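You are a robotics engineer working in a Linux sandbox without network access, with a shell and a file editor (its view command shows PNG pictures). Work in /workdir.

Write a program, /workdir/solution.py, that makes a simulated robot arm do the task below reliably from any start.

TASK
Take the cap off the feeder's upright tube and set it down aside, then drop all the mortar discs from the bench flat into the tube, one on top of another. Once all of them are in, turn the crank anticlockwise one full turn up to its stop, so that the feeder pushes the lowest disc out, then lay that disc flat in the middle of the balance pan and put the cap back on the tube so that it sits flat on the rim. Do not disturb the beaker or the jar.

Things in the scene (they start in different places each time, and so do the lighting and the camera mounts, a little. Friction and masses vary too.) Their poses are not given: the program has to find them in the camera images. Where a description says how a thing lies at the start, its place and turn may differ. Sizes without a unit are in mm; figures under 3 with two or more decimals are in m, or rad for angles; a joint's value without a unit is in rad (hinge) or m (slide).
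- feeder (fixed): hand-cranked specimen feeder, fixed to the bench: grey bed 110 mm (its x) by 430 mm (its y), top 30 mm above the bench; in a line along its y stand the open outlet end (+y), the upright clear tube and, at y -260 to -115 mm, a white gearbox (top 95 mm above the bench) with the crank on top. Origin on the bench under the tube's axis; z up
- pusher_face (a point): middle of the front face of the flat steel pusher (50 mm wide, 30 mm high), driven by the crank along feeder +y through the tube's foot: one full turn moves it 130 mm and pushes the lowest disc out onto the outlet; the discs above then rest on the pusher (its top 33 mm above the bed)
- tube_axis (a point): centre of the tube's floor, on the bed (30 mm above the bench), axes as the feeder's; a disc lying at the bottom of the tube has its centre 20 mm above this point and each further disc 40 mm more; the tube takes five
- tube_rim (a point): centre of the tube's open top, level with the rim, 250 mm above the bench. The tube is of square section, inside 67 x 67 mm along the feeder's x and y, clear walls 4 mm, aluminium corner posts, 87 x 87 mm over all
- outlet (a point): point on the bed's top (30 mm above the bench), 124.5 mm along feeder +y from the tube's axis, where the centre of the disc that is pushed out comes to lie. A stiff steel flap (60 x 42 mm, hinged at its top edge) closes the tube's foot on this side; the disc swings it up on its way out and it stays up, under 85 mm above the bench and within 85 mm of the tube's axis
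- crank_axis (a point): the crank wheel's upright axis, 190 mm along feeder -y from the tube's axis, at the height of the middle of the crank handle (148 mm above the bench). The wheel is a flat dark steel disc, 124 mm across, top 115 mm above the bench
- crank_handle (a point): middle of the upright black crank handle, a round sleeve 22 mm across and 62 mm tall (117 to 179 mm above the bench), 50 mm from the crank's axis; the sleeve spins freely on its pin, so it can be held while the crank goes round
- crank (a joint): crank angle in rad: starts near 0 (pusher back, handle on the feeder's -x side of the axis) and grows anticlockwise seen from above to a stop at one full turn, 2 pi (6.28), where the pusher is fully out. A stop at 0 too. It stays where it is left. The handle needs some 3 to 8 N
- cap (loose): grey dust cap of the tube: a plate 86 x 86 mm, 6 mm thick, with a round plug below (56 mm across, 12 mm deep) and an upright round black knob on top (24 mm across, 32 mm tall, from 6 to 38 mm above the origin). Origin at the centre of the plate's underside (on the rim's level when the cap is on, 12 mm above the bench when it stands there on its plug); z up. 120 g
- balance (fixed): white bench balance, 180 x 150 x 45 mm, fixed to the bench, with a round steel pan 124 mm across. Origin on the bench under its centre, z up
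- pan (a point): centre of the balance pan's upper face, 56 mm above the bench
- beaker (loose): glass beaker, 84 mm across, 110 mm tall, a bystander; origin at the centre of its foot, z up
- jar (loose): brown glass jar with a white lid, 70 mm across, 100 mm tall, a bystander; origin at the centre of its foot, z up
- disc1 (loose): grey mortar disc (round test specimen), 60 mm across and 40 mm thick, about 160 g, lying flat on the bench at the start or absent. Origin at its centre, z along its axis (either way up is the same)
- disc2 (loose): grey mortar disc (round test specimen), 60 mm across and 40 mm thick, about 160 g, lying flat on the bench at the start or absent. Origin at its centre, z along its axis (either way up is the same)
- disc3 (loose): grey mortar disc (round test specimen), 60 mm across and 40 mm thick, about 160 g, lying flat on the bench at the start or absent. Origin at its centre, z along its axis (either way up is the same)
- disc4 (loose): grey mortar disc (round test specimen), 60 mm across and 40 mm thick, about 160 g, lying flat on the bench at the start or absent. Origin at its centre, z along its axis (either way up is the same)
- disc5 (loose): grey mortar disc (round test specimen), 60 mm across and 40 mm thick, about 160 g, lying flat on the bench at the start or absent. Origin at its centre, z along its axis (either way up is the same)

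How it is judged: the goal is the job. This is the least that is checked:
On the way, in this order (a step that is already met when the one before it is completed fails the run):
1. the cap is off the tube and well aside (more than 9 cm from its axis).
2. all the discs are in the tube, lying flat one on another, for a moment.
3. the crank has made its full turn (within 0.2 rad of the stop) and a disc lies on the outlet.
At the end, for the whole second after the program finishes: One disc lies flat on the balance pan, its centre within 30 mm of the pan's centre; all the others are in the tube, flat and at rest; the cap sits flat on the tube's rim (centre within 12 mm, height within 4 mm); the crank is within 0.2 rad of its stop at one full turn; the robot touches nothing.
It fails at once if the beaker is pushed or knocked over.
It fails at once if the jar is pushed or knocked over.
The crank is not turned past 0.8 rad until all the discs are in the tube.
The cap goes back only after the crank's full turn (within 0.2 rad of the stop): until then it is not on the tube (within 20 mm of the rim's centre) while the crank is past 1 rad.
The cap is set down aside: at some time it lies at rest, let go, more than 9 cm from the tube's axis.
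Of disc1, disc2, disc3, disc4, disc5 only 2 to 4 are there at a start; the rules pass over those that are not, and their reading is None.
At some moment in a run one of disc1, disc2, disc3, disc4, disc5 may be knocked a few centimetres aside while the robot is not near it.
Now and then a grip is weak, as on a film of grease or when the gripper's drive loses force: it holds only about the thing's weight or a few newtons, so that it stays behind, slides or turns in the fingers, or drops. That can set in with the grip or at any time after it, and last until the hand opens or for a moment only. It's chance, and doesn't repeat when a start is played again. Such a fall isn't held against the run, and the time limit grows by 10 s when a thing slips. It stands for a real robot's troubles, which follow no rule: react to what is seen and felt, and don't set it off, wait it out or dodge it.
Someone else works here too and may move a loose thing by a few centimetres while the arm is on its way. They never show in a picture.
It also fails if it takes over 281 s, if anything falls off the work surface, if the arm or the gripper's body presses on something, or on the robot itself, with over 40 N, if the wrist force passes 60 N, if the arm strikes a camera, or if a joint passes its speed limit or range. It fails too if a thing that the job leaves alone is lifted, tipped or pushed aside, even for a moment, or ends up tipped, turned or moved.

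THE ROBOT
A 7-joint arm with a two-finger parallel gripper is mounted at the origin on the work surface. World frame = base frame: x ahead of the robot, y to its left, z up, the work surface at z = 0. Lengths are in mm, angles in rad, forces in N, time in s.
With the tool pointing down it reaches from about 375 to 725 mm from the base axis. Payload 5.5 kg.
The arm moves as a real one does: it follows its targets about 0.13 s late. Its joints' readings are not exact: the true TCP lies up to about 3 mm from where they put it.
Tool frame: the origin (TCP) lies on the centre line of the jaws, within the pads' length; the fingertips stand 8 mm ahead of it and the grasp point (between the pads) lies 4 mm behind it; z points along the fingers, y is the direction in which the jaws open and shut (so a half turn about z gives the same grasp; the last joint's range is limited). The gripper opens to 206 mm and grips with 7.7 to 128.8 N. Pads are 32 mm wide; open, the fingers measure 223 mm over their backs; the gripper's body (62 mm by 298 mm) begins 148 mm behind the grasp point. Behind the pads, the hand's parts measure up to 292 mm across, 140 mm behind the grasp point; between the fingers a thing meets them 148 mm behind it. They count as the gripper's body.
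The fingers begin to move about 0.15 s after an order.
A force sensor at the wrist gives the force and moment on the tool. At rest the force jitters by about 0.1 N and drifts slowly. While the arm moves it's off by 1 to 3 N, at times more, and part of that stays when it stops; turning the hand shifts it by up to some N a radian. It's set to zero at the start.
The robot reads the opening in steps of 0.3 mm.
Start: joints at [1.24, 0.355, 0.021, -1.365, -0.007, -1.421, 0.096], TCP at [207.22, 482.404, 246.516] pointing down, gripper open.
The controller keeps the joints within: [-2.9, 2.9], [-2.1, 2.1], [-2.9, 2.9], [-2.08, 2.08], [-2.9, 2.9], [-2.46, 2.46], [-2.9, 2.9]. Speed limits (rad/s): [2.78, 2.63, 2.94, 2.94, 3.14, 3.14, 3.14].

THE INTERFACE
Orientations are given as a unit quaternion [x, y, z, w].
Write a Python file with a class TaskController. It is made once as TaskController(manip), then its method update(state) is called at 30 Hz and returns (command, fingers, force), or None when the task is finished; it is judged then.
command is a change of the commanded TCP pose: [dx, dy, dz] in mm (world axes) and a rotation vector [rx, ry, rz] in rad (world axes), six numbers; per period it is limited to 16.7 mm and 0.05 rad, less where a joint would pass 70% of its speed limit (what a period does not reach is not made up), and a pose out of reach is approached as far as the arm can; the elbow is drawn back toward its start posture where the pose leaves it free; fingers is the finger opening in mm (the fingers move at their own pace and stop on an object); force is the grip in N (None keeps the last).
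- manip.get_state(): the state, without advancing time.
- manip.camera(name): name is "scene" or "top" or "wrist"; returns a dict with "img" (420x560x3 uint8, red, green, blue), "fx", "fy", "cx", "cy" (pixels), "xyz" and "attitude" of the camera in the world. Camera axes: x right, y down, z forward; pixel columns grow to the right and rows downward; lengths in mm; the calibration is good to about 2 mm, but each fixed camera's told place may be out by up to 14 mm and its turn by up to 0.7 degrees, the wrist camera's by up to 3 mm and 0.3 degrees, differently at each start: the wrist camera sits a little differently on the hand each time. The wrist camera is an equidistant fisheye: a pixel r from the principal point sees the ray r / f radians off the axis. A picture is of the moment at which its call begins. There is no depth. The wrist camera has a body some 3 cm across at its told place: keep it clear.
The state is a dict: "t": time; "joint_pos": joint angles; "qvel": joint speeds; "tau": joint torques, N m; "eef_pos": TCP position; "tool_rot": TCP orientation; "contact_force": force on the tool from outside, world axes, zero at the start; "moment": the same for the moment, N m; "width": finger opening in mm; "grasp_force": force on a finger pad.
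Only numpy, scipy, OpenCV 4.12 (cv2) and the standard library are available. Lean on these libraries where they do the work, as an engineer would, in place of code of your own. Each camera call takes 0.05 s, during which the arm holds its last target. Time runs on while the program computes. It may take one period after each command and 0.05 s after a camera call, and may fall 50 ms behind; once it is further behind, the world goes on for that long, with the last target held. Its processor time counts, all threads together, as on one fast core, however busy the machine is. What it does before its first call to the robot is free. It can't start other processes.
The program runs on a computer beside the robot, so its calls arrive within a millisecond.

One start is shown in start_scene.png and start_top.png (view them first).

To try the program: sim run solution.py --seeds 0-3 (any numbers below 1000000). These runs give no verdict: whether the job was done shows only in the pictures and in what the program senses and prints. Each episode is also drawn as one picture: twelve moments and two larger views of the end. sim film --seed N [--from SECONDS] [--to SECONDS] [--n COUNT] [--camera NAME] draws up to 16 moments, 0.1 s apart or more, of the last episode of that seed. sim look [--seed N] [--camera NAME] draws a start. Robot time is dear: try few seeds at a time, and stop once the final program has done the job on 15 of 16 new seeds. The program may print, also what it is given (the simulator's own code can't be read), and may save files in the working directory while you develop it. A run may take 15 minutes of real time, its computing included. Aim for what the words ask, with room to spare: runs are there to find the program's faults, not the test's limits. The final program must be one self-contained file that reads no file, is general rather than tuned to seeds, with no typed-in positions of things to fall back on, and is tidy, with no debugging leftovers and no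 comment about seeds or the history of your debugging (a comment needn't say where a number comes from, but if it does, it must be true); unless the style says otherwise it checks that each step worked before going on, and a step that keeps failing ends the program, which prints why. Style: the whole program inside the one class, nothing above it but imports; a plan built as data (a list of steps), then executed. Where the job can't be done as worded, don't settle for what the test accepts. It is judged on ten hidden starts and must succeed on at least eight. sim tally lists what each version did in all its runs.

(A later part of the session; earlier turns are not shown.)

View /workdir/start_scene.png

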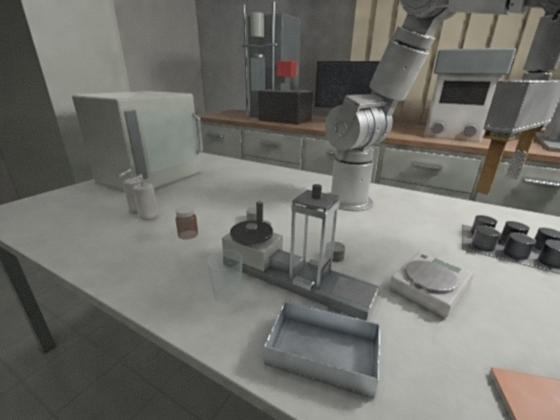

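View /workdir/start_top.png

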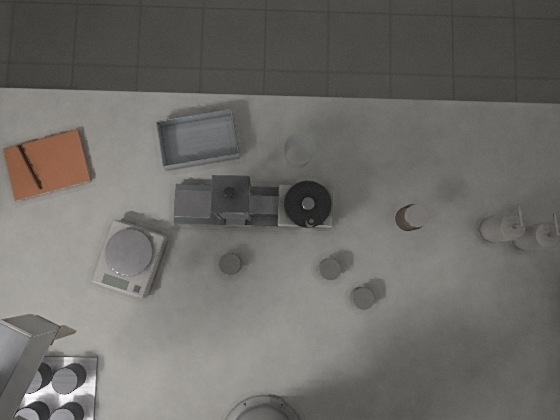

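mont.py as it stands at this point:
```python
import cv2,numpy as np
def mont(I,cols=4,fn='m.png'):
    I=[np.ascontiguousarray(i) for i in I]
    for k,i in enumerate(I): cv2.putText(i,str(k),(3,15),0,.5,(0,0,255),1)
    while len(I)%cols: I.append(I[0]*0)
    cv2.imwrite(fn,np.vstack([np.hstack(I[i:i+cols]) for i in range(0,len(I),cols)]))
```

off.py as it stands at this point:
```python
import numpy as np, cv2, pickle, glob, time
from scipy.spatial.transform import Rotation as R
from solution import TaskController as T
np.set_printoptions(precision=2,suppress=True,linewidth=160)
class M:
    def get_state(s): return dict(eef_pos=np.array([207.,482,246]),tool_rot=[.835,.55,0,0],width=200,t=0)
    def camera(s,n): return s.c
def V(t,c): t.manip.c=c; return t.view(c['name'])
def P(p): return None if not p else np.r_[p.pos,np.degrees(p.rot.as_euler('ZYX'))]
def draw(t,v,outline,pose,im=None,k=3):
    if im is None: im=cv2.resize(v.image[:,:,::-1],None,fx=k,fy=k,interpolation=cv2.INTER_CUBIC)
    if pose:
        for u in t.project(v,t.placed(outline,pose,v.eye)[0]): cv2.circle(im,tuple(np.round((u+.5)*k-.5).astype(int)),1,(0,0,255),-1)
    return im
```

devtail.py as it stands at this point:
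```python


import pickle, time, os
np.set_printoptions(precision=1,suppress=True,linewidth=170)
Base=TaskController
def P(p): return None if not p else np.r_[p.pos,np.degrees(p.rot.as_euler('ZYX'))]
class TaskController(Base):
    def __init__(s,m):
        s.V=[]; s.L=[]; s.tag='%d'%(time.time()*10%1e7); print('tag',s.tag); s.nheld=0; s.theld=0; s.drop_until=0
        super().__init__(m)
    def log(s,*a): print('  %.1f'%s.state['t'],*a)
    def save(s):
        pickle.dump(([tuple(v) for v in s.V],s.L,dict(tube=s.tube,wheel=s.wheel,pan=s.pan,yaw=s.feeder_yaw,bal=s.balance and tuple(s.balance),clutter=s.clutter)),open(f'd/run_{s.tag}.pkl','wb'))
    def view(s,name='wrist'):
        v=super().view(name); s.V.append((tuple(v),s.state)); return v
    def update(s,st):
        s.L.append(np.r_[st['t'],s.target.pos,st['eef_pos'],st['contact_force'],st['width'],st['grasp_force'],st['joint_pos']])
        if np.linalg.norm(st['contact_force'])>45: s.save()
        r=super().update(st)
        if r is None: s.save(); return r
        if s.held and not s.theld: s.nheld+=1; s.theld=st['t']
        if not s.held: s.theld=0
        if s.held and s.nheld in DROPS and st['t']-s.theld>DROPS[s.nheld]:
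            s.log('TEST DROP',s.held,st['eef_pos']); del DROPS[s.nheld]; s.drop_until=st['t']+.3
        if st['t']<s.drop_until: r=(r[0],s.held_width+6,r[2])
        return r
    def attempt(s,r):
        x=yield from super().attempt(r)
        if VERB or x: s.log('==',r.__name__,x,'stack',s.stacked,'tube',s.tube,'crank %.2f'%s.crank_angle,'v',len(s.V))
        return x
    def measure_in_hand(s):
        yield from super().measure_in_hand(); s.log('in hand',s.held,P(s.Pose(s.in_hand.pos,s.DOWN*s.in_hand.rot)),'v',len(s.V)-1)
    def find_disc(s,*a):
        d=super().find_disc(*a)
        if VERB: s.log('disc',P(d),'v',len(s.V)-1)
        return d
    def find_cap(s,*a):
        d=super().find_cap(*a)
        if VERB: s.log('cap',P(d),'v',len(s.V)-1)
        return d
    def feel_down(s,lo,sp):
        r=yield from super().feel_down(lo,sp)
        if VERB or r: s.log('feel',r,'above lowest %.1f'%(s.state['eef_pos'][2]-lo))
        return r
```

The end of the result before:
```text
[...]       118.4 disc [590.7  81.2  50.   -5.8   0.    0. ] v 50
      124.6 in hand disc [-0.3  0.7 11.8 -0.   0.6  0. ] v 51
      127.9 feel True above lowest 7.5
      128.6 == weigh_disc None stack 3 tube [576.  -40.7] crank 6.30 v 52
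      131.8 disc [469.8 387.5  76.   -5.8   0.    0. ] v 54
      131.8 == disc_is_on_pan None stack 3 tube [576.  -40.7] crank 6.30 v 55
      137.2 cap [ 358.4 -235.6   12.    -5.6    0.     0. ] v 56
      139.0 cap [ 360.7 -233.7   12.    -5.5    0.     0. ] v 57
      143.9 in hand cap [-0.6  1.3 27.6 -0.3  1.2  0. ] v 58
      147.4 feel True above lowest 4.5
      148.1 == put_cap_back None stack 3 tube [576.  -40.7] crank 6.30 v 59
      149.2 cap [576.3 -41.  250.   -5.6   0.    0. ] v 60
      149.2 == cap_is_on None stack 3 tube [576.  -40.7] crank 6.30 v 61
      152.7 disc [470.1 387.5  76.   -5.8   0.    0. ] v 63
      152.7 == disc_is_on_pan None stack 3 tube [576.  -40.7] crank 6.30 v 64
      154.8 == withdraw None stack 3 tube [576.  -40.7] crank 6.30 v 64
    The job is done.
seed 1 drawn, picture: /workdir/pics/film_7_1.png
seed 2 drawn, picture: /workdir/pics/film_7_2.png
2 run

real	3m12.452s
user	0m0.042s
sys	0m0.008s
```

```bash
cd /workdir; sed -i "s/s.tag='%d'%(time.time()\*10%1e7)/s.tag=os.urandom(2).hex()/" devtail.py
cat > show.py <<'E'
import sys,pickle,cv2,numpy as np
from mont import mont
V,L,K=pickle.load(open(f'd/run_{sys.argv[1]}.pkl','rb'))
k=float(sys.argv[2]); I=[]
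for i in sys.argv[3:]:
    im=V[int(i)][0][0][:,:,::-1]
    im=cv2.resize(im[:420 if k<=1 else 300,0 if k<=1 else 100:560 if k<=1 else 460],None,fx=k,fy=k,interpolation=cv2.INTER_CUBIC); cv2.putText(im,'v'+i,(40,15),0,.5,(0,255,255),1); I.append(im)
mont(I,min(len(I),3))
E
python3 show.py 2277850 1.7 15 16 17 23 29 58
```

View /workdir/m.png

View /workdir/pics/film_7_2.png

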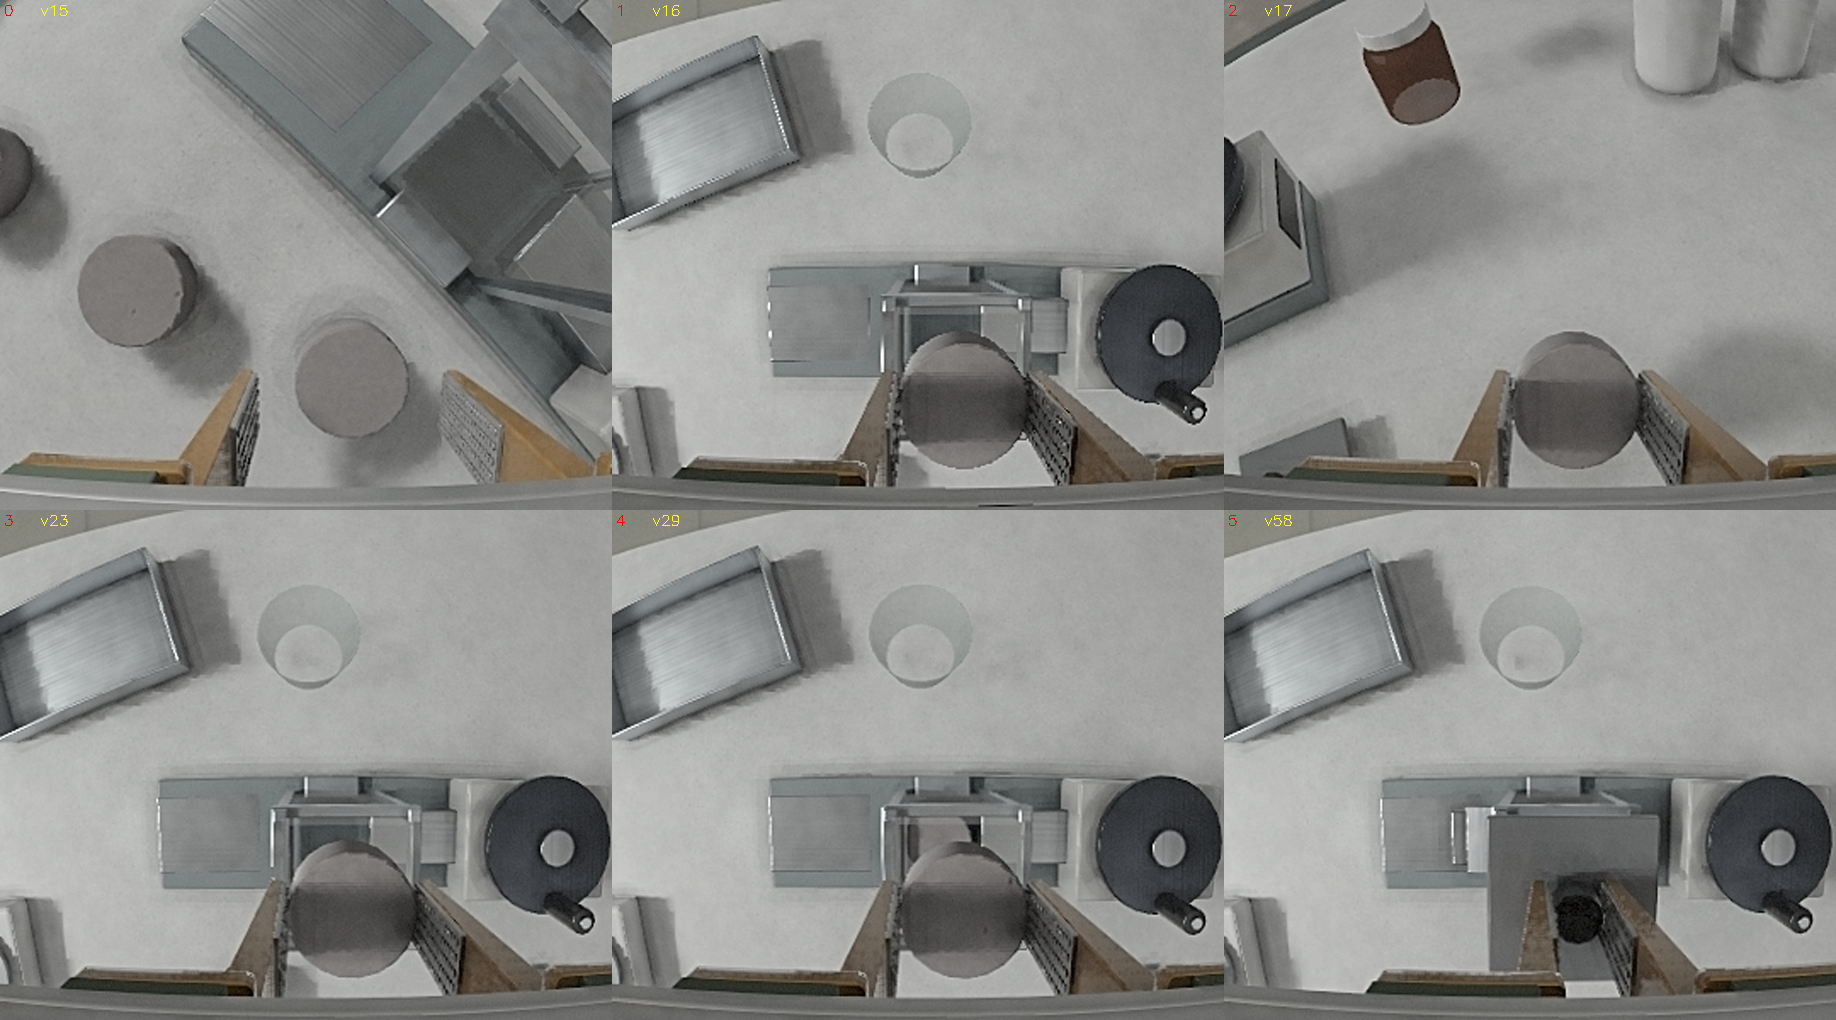

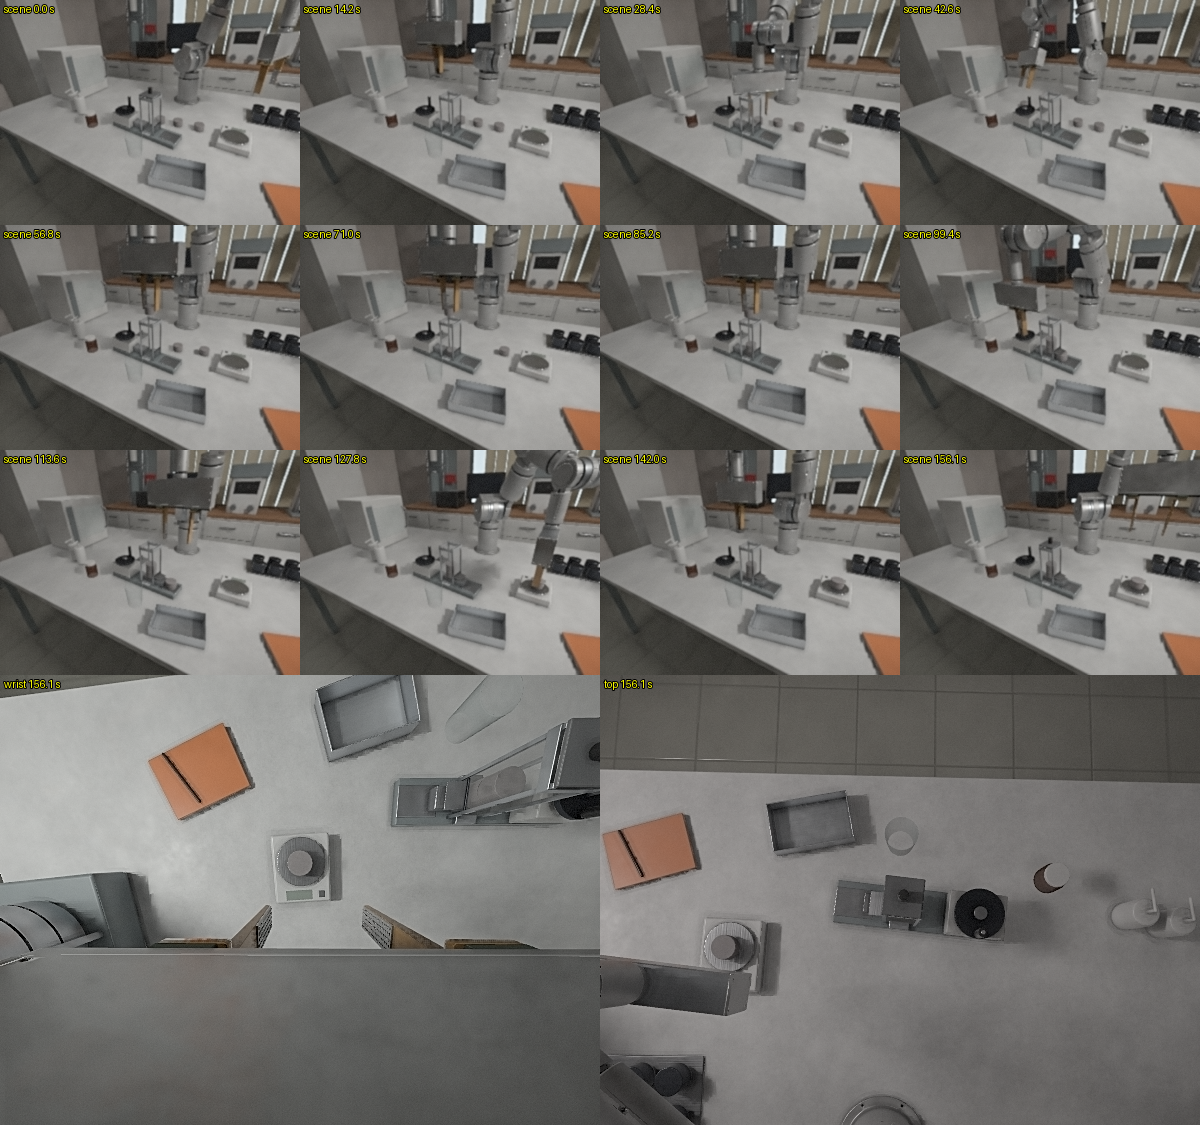

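```bash
cd /workdir; cat >> off.py <<'E'
def load(tag):
    V,L,K=pickle.load(open(f'd/run_{tag}.pkl','rb')); t=T(M()); t.wheel=K['wheel']; t.set_tube(K['tube']); t.pan=K['pan']; t.balance=t.Pose(*K['bal']); t.clutter=K['clutter']
    return t,[(t.View(*v),st) for v,st in V],np.array(L)
def crop(t,v,o,p,k=4,h=250):
    im=cv2.copyMakeBorder(draw(t,v,o,p,k=k),h,h,h,h,0); u=(t.project(v,p.pos)*k).astype(int); return im[u[1]:u[1]+2*h,u[0]:u[0]+2*h]
E
cat > t5.py <<'E'
from off import *
from mont import mont
t,VV,L=load('2277850'); I=[]
for i in (16,17,23,29):
    v,t.state=VV[i]; h=t.hand(); e=t.compose(h,t.Pose(np.array([0,0,10.]),t.DOWN))
    for drop in (-4,0,6,12):
        sc=[t.match(v,t.disc_outline,t.raised(e,-drop),12,.75,[R.from_rotvec(h.rot.apply([0,p,0]))])[0] for p in np.arange(-.6,.61,.15)]
        print(i,drop,np.array([s for s,_ in sc]))
        if drop==0: I+= [crop(t,v,t.disc_outline,sc[k][1]) for k in (0,4)]
mont(I,4)
for i in (0,4):
    v=VV[i][0]; b=t.colour(v,np.r_[t.WORK_CENTRE,0],300); print([t.colour(v,d.pos+[0,0,20],18)/b for d in t.find_flat_discs(v)])
m=(L[:,0]>94)&(L[:,0]<105.4);print(L[m][::5,:12].round(1))
E
python3 t5.py
```

View /workdir/m.png

```text
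16 -4 [0.5  0.52 0.58 0.56 0.56 0.46 0.43 0.37 0.37]
16 0 [0.43 0.55 0.57 0.56 0.65 0.4  0.42 0.38 0.37]
16 6 [0.38 0.6  0.69 0.67 0.63 0.48 0.42 0.44 0.38]
16 12 [0.46 0.47 0.63 0.65 0.51 0.49 0.49 0.44 0.34]
17 -4 [0.62 0.58 0.73 0.68 0.64 0.5  0.39 0.35 0.36]
17 0 [0.63 0.57 0.65 0.58 0.73 0.45 0.4  0.35 0.39]
17 6 [0.61 0.61 0.62 0.7  0.75 0.53 0.43 0.45 0.4 ]
17 12 [0.57 0.66 0.72 0.74 0.6  0.61 0.54 0.51 0.43]
23 -4 [0.54 0.56 0.59 0.57 0.61 0.45 0.46 0.4  0.39]
23 0 [0.48 0.62 0.64 0.56 0.66 0.41 0.49 0.38 0.35]
23 6 [0.42 0.64 0.72 0.69 0.63 0.49 0.42 0.41 0.38]
23 12 [0.49 0.51 0.66 0.64 0.52 0.52 0.52 0.46 0.37]
29 -4 [0.53 0.5  0.59 0.56 0.54 0.44 0.37 0.34 0.34]
29 0 [0.46 0.54 0.55 0.55 0.64 0.39 0.39 0.35 0.34]
29 6 [0.33 0.56 0.7  0.71 0.69 0.46 0.4  0.4  0.34]
29 12 [0.4  0.48 0.65 0.67 0.5  0.48 0.52 0.46 0.37]
[array([0.78, 0.76, 0.76]), array([0.75, 0.73, 0.73]), array([0.75, 0.72, 0.72])]
[array([0.84, 0.81, 0.81]), array([0.8 , 0.77, 0.77]), array([0.78, 0.75, 0.75])]
[[  94.   506.8 -228.   150.   506.2 -228.7  149.7   -1.4   -1.     0.2   60.     0. ]
 [  94.2  506.8 -228.   150.   507.1 -227.5  149.4   -1.5   -0.8   -0.1   59.     0. ]
 [  94.4  506.8 -228.   150.   507.  -227.3  149.1   -1.1   -0.6   -0.1   23.8    0. ]
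 [  94.5  506.8 -228.   150.   506.9 -227.3  149.5    1.6   -2.   -11.3   21.6   15. ]
 [  94.7  506.8 -229.5  150.   507.  -227.3  149.6    0.5    0.   -16.    21.6   15. ]
 [  94.9  506.9 -233.5  150.   506.7 -228.9  149.5    8.4    0.6  -14.1   21.6   15. ]
 [  95.   507.8 -239.7  150.   506.8 -233.1  150.4   -1.1    1.7  -20.8   21.6   15. ]
 [  95.2  509.6 -246.1  150.   508.  -240.9  151.7   -2.5    1.3  -22.5   21.6   15. ]
 [  95.4  512.2 -252.2  150.   510.6 -248.7  151.5   -5.2   -0.5   -6.8   21.6   15. ]
 [  95.5  515.6 -257.9  150.   513.2 -254.   151.4   -7.1    3.8    3.9   21.6   15. ]
 [  95.7  519.7 -263.2  150.   516.8 -259.5  151.4   -6.4    3.     2.1   21.6   15. ]
 [  95.9  524.5 -267.8  150.   521.3 -264.7  151.4   -6.     2.1    1.8   21.6   15. ]
 [  96.   529.9 -271.7  150.   526.4 -269.2  151.4   -5.7    2.9    1.3   21.6   15. ]
 [  96.2  535.7 -274.9  150.   532.  -272.9  151.4   -4.6    2.5    1.    21.6   15. ]
 [  96.4  541.9 -277.3  150.   538.  -275.8  151.5   -4.9    3.1    1.9   21.6   15. ]
 [  96.5  548.4 -278.9  150.   544.3 -277.9  151.5   -5.5    4.     2.2   21.6   15. ]
 [  96.7  555.  -279.6  150.   550.8 -279.1  151.5   -5.3    4.6    3.    21.6   15. ]
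 [  96.9  561.7 -279.4  150.   557.4 -279.4  151.5   -6.     4.7    3.4   21.6   15. ]
 [  97.   568.3 -278.3  150.   563.6 -279.1  151.4   -6.9    7.6    4.9   21.6   15. ]
 [  97.2  574.6 -276.3  150.   569.1 -278.2  151.4   -9.1   13.1    9.4   21.6   15. ]
 [  97.4  580.7 -273.5  150.   574.1 -276.9  151.3  -11.3   13.7   11.1   21.6   15. ]
 [  97.5  586.3 -270.   150.   579.7 -274.6  151.3  -12.8   13.6   10.8   21.6   15. ]
 [  97.7  591.4 -265.7  150.   585.1 -271.4  151.3  -12.9   10.3    9.7   21.6   15. ]
 [  97.9  595.9 -260.8  150.   589.9 -267.7  151.4  -13.     7.6    8.8   21.6   15. ]
 [  98.   599.7 -255.3  150.   594.2 -263.5  151.4  -12.4    5.2    7.1   21.6   15. ]
 [  98.2  602.7 -249.4  150.   598.1 -258.7  151.5  -10.5    2.1    4.8   21.6   15. ]
 [  98.4  604.9 -243.1  150.   601.2 -253.3  151.5   -5.2   -2.5    1.    21.6   15. ]
 [  98.5  606.3 -236.5  150.   604.3 -246.3  151.5   -3.2   -3.6    3.    21.6   15. ]
 [  98.7  606.8 -229.9  150.   606.9 -237.3  150.6   -4.7   -4.1   22.3   21.6   15. ]
 [  98.9  606.4 -223.3  150.   607.7 -230.2  150.1   -3.1   -4.3   21.9   21.6   15. ]
 [  99.   605.1 -216.7  150.   607.3 -223.3  150.1   -3.2   -4.5   20.4   21.6   15. ]
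 [  99.2  603.  -210.4  150.   606.1 -216.3  150.1   -4.6   -5.5   20.5   21.6   15. ]
 [  99.4  600.  -204.4  150.   604.  -210.3  150.1   -4.6   -5.5   20.2   21.6   15. ]
 [  99.5  596.3 -198.9  150.   601.1 -204.4  150.1   -3.1   -4.8   18.3   21.6   15. ]
 [  99.7  591.8 -193.9  150.   597.4 -198.9  150.1   -2.6   -5.    18.6   21.6   15. ]
 [  99.9  586.8 -189.6  150.   593.  -193.9  150.1   -1.4   -5.3   17.8   21.6   15. ]
 [ 100.   581.2 -186.   150.   588.  -189.6  150.1   -0.5   -4.9   17.    21.6   15. ]
 [ 100.2  575.2 -183.1  150.   582.5 -186.   150.1    0.1   -4.5   16.1   21.6   15. ]
 [ 100.4  568.8 -181.1  150.   576.6 -183.1  150.1    1.    -4.4   15.5   21.6   15. ]
 [ 100.5  562.3 -179.9  150.   570.3 -181.   150.     1.8   -2.8   15.7   21.6   15. ]
 [ 100.7  555.6 -179.6  150.   563.9 -179.8  150.     1.8   -2.3   15.8   21.6   15. ]
 [ 100.9  549.  -180.2  150.   557.3 -179.4  150.     1.5   -1.3   14.7   21.6   15. ]
 [ 101.   542.5 -181.7  150.   550.8 -179.9  150.     1.5   -1.5   14.3   21.6   15. ]
 [ 101.2  536.3 -184.   150.   544.8 -181.   150.     2.9   -4.8   11.3   21.6   15. ]
 [ 101.4  530.4 -187.2  150.   539.6 -182.6  150.1    5.4   -8.9    7.7   21.6   15. ]
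 [ 101.5  525.  -191.   150.   534.1 -185.1  150.1    5.1   -5.6    9.    21.6   15. ]
 [ 101.7  520.1 -195.6  150.   528.8 -188.5  150.     3.7   -2.6   11.6   21.6   15. ]
 [ 101.9  515.9 -200.8  150.   523.8 -192.6  150.     1.3    0.5   13.5   21.6   15. ]
 [ 102.   512.5 -206.3  150.   519.2 -197.4  149.9   -1.9    2.5   17.5   21.6   15. ]
 [ 102.2  510.6 -210.5  150.   515.6 -202.5  149.9   -6.3    4.5   22.1   21.6   15. ]
 [ 102.4  509.5 -213.3  150.   513.5 -206.4  149.8   -8.8    5.8   21.3   21.6   15. ]
 [ 102.5  508.9 -215.2  150.   512.3 -209.   149.8  -10.7    6.8   20.9   21.6   15. ]
 [ 102.7  508.6 -216.4  150.   511.6 -210.7  149.8  -10.4    5.4   19.8   21.6   15. ]
 [ 102.9  508.3 -217.5  150.   511.1 -211.8  149.9   -9.8    5.2   18.2   21.6   15. ]
 [ 103.   508.  -218.7  150.   510.6 -212.9  149.9   -8.4    4.3   17.2   21.6   15. ]
 [ 103.2  507.8 -219.8  150.   510.2 -214.   149.9   -6.9    3.7   16.    21.6   15. ]
 [ 103.4  507.5 -221.   150.   509.8 -215.1  149.9   -4.2    2.8   14.5   21.6   15. ]
 [ 103.5  507.4 -222.1  150.   509.4 -216.1  149.9   -1.6    2.1   13.5   21.6   15. ]
 [ 103.7  507.2 -223.3  150.   509.1 -217.1  150.    -0.7    2.     9.2   21.6   15. ]
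 [ 103.9  507.1 -224.4  150.   508.9 -218.1  150.1   -0.6    1.6    3.    21.6   15. ]
 [ 104.   506.9 -225.6  150.   508.4 -220.2  150.3    2.8    1.1  -11.    21.6   15. ]
 [ 104.2  506.9 -226.8  150.   507.7 -223.9  150.3    4.7    1.   -12.5   21.6   15. ]
 [ 104.4  506.8 -227.9  150.   507.7 -225.5  150.2    1.1    1.8   -9.4   21.6   15. ]
 [ 104.5  506.8 -229.1  150.   507.8 -225.9  150.1   -4.8   13.3    0.7   21.6   15. ]
 [ 104.7  506.8 -227.3  150.   507.9 -226.   150.1   -7.7   16.2    4.4   21.6   15. ]
 [ 104.9  506.8 -227.3  150.   507.6 -226.7  150.2   -1.1   -0.1    0.2   49.4    0. ]
 [ 105.   506.8 -227.3  161.4  507.7 -226.9  150.4   -0.3   -0.2   -0.8   59.7    0. ]
 [ 105.2  506.8 -227.3  195.2  503.  -226.9  165.2   -2.4   -0.3   -4.2   60.     0. ]
 [ 105.4  506.8 -227.3  218.2  506.7 -229.2  201.2   -1.2   -1.7    0.3   60.     0. ]]
```

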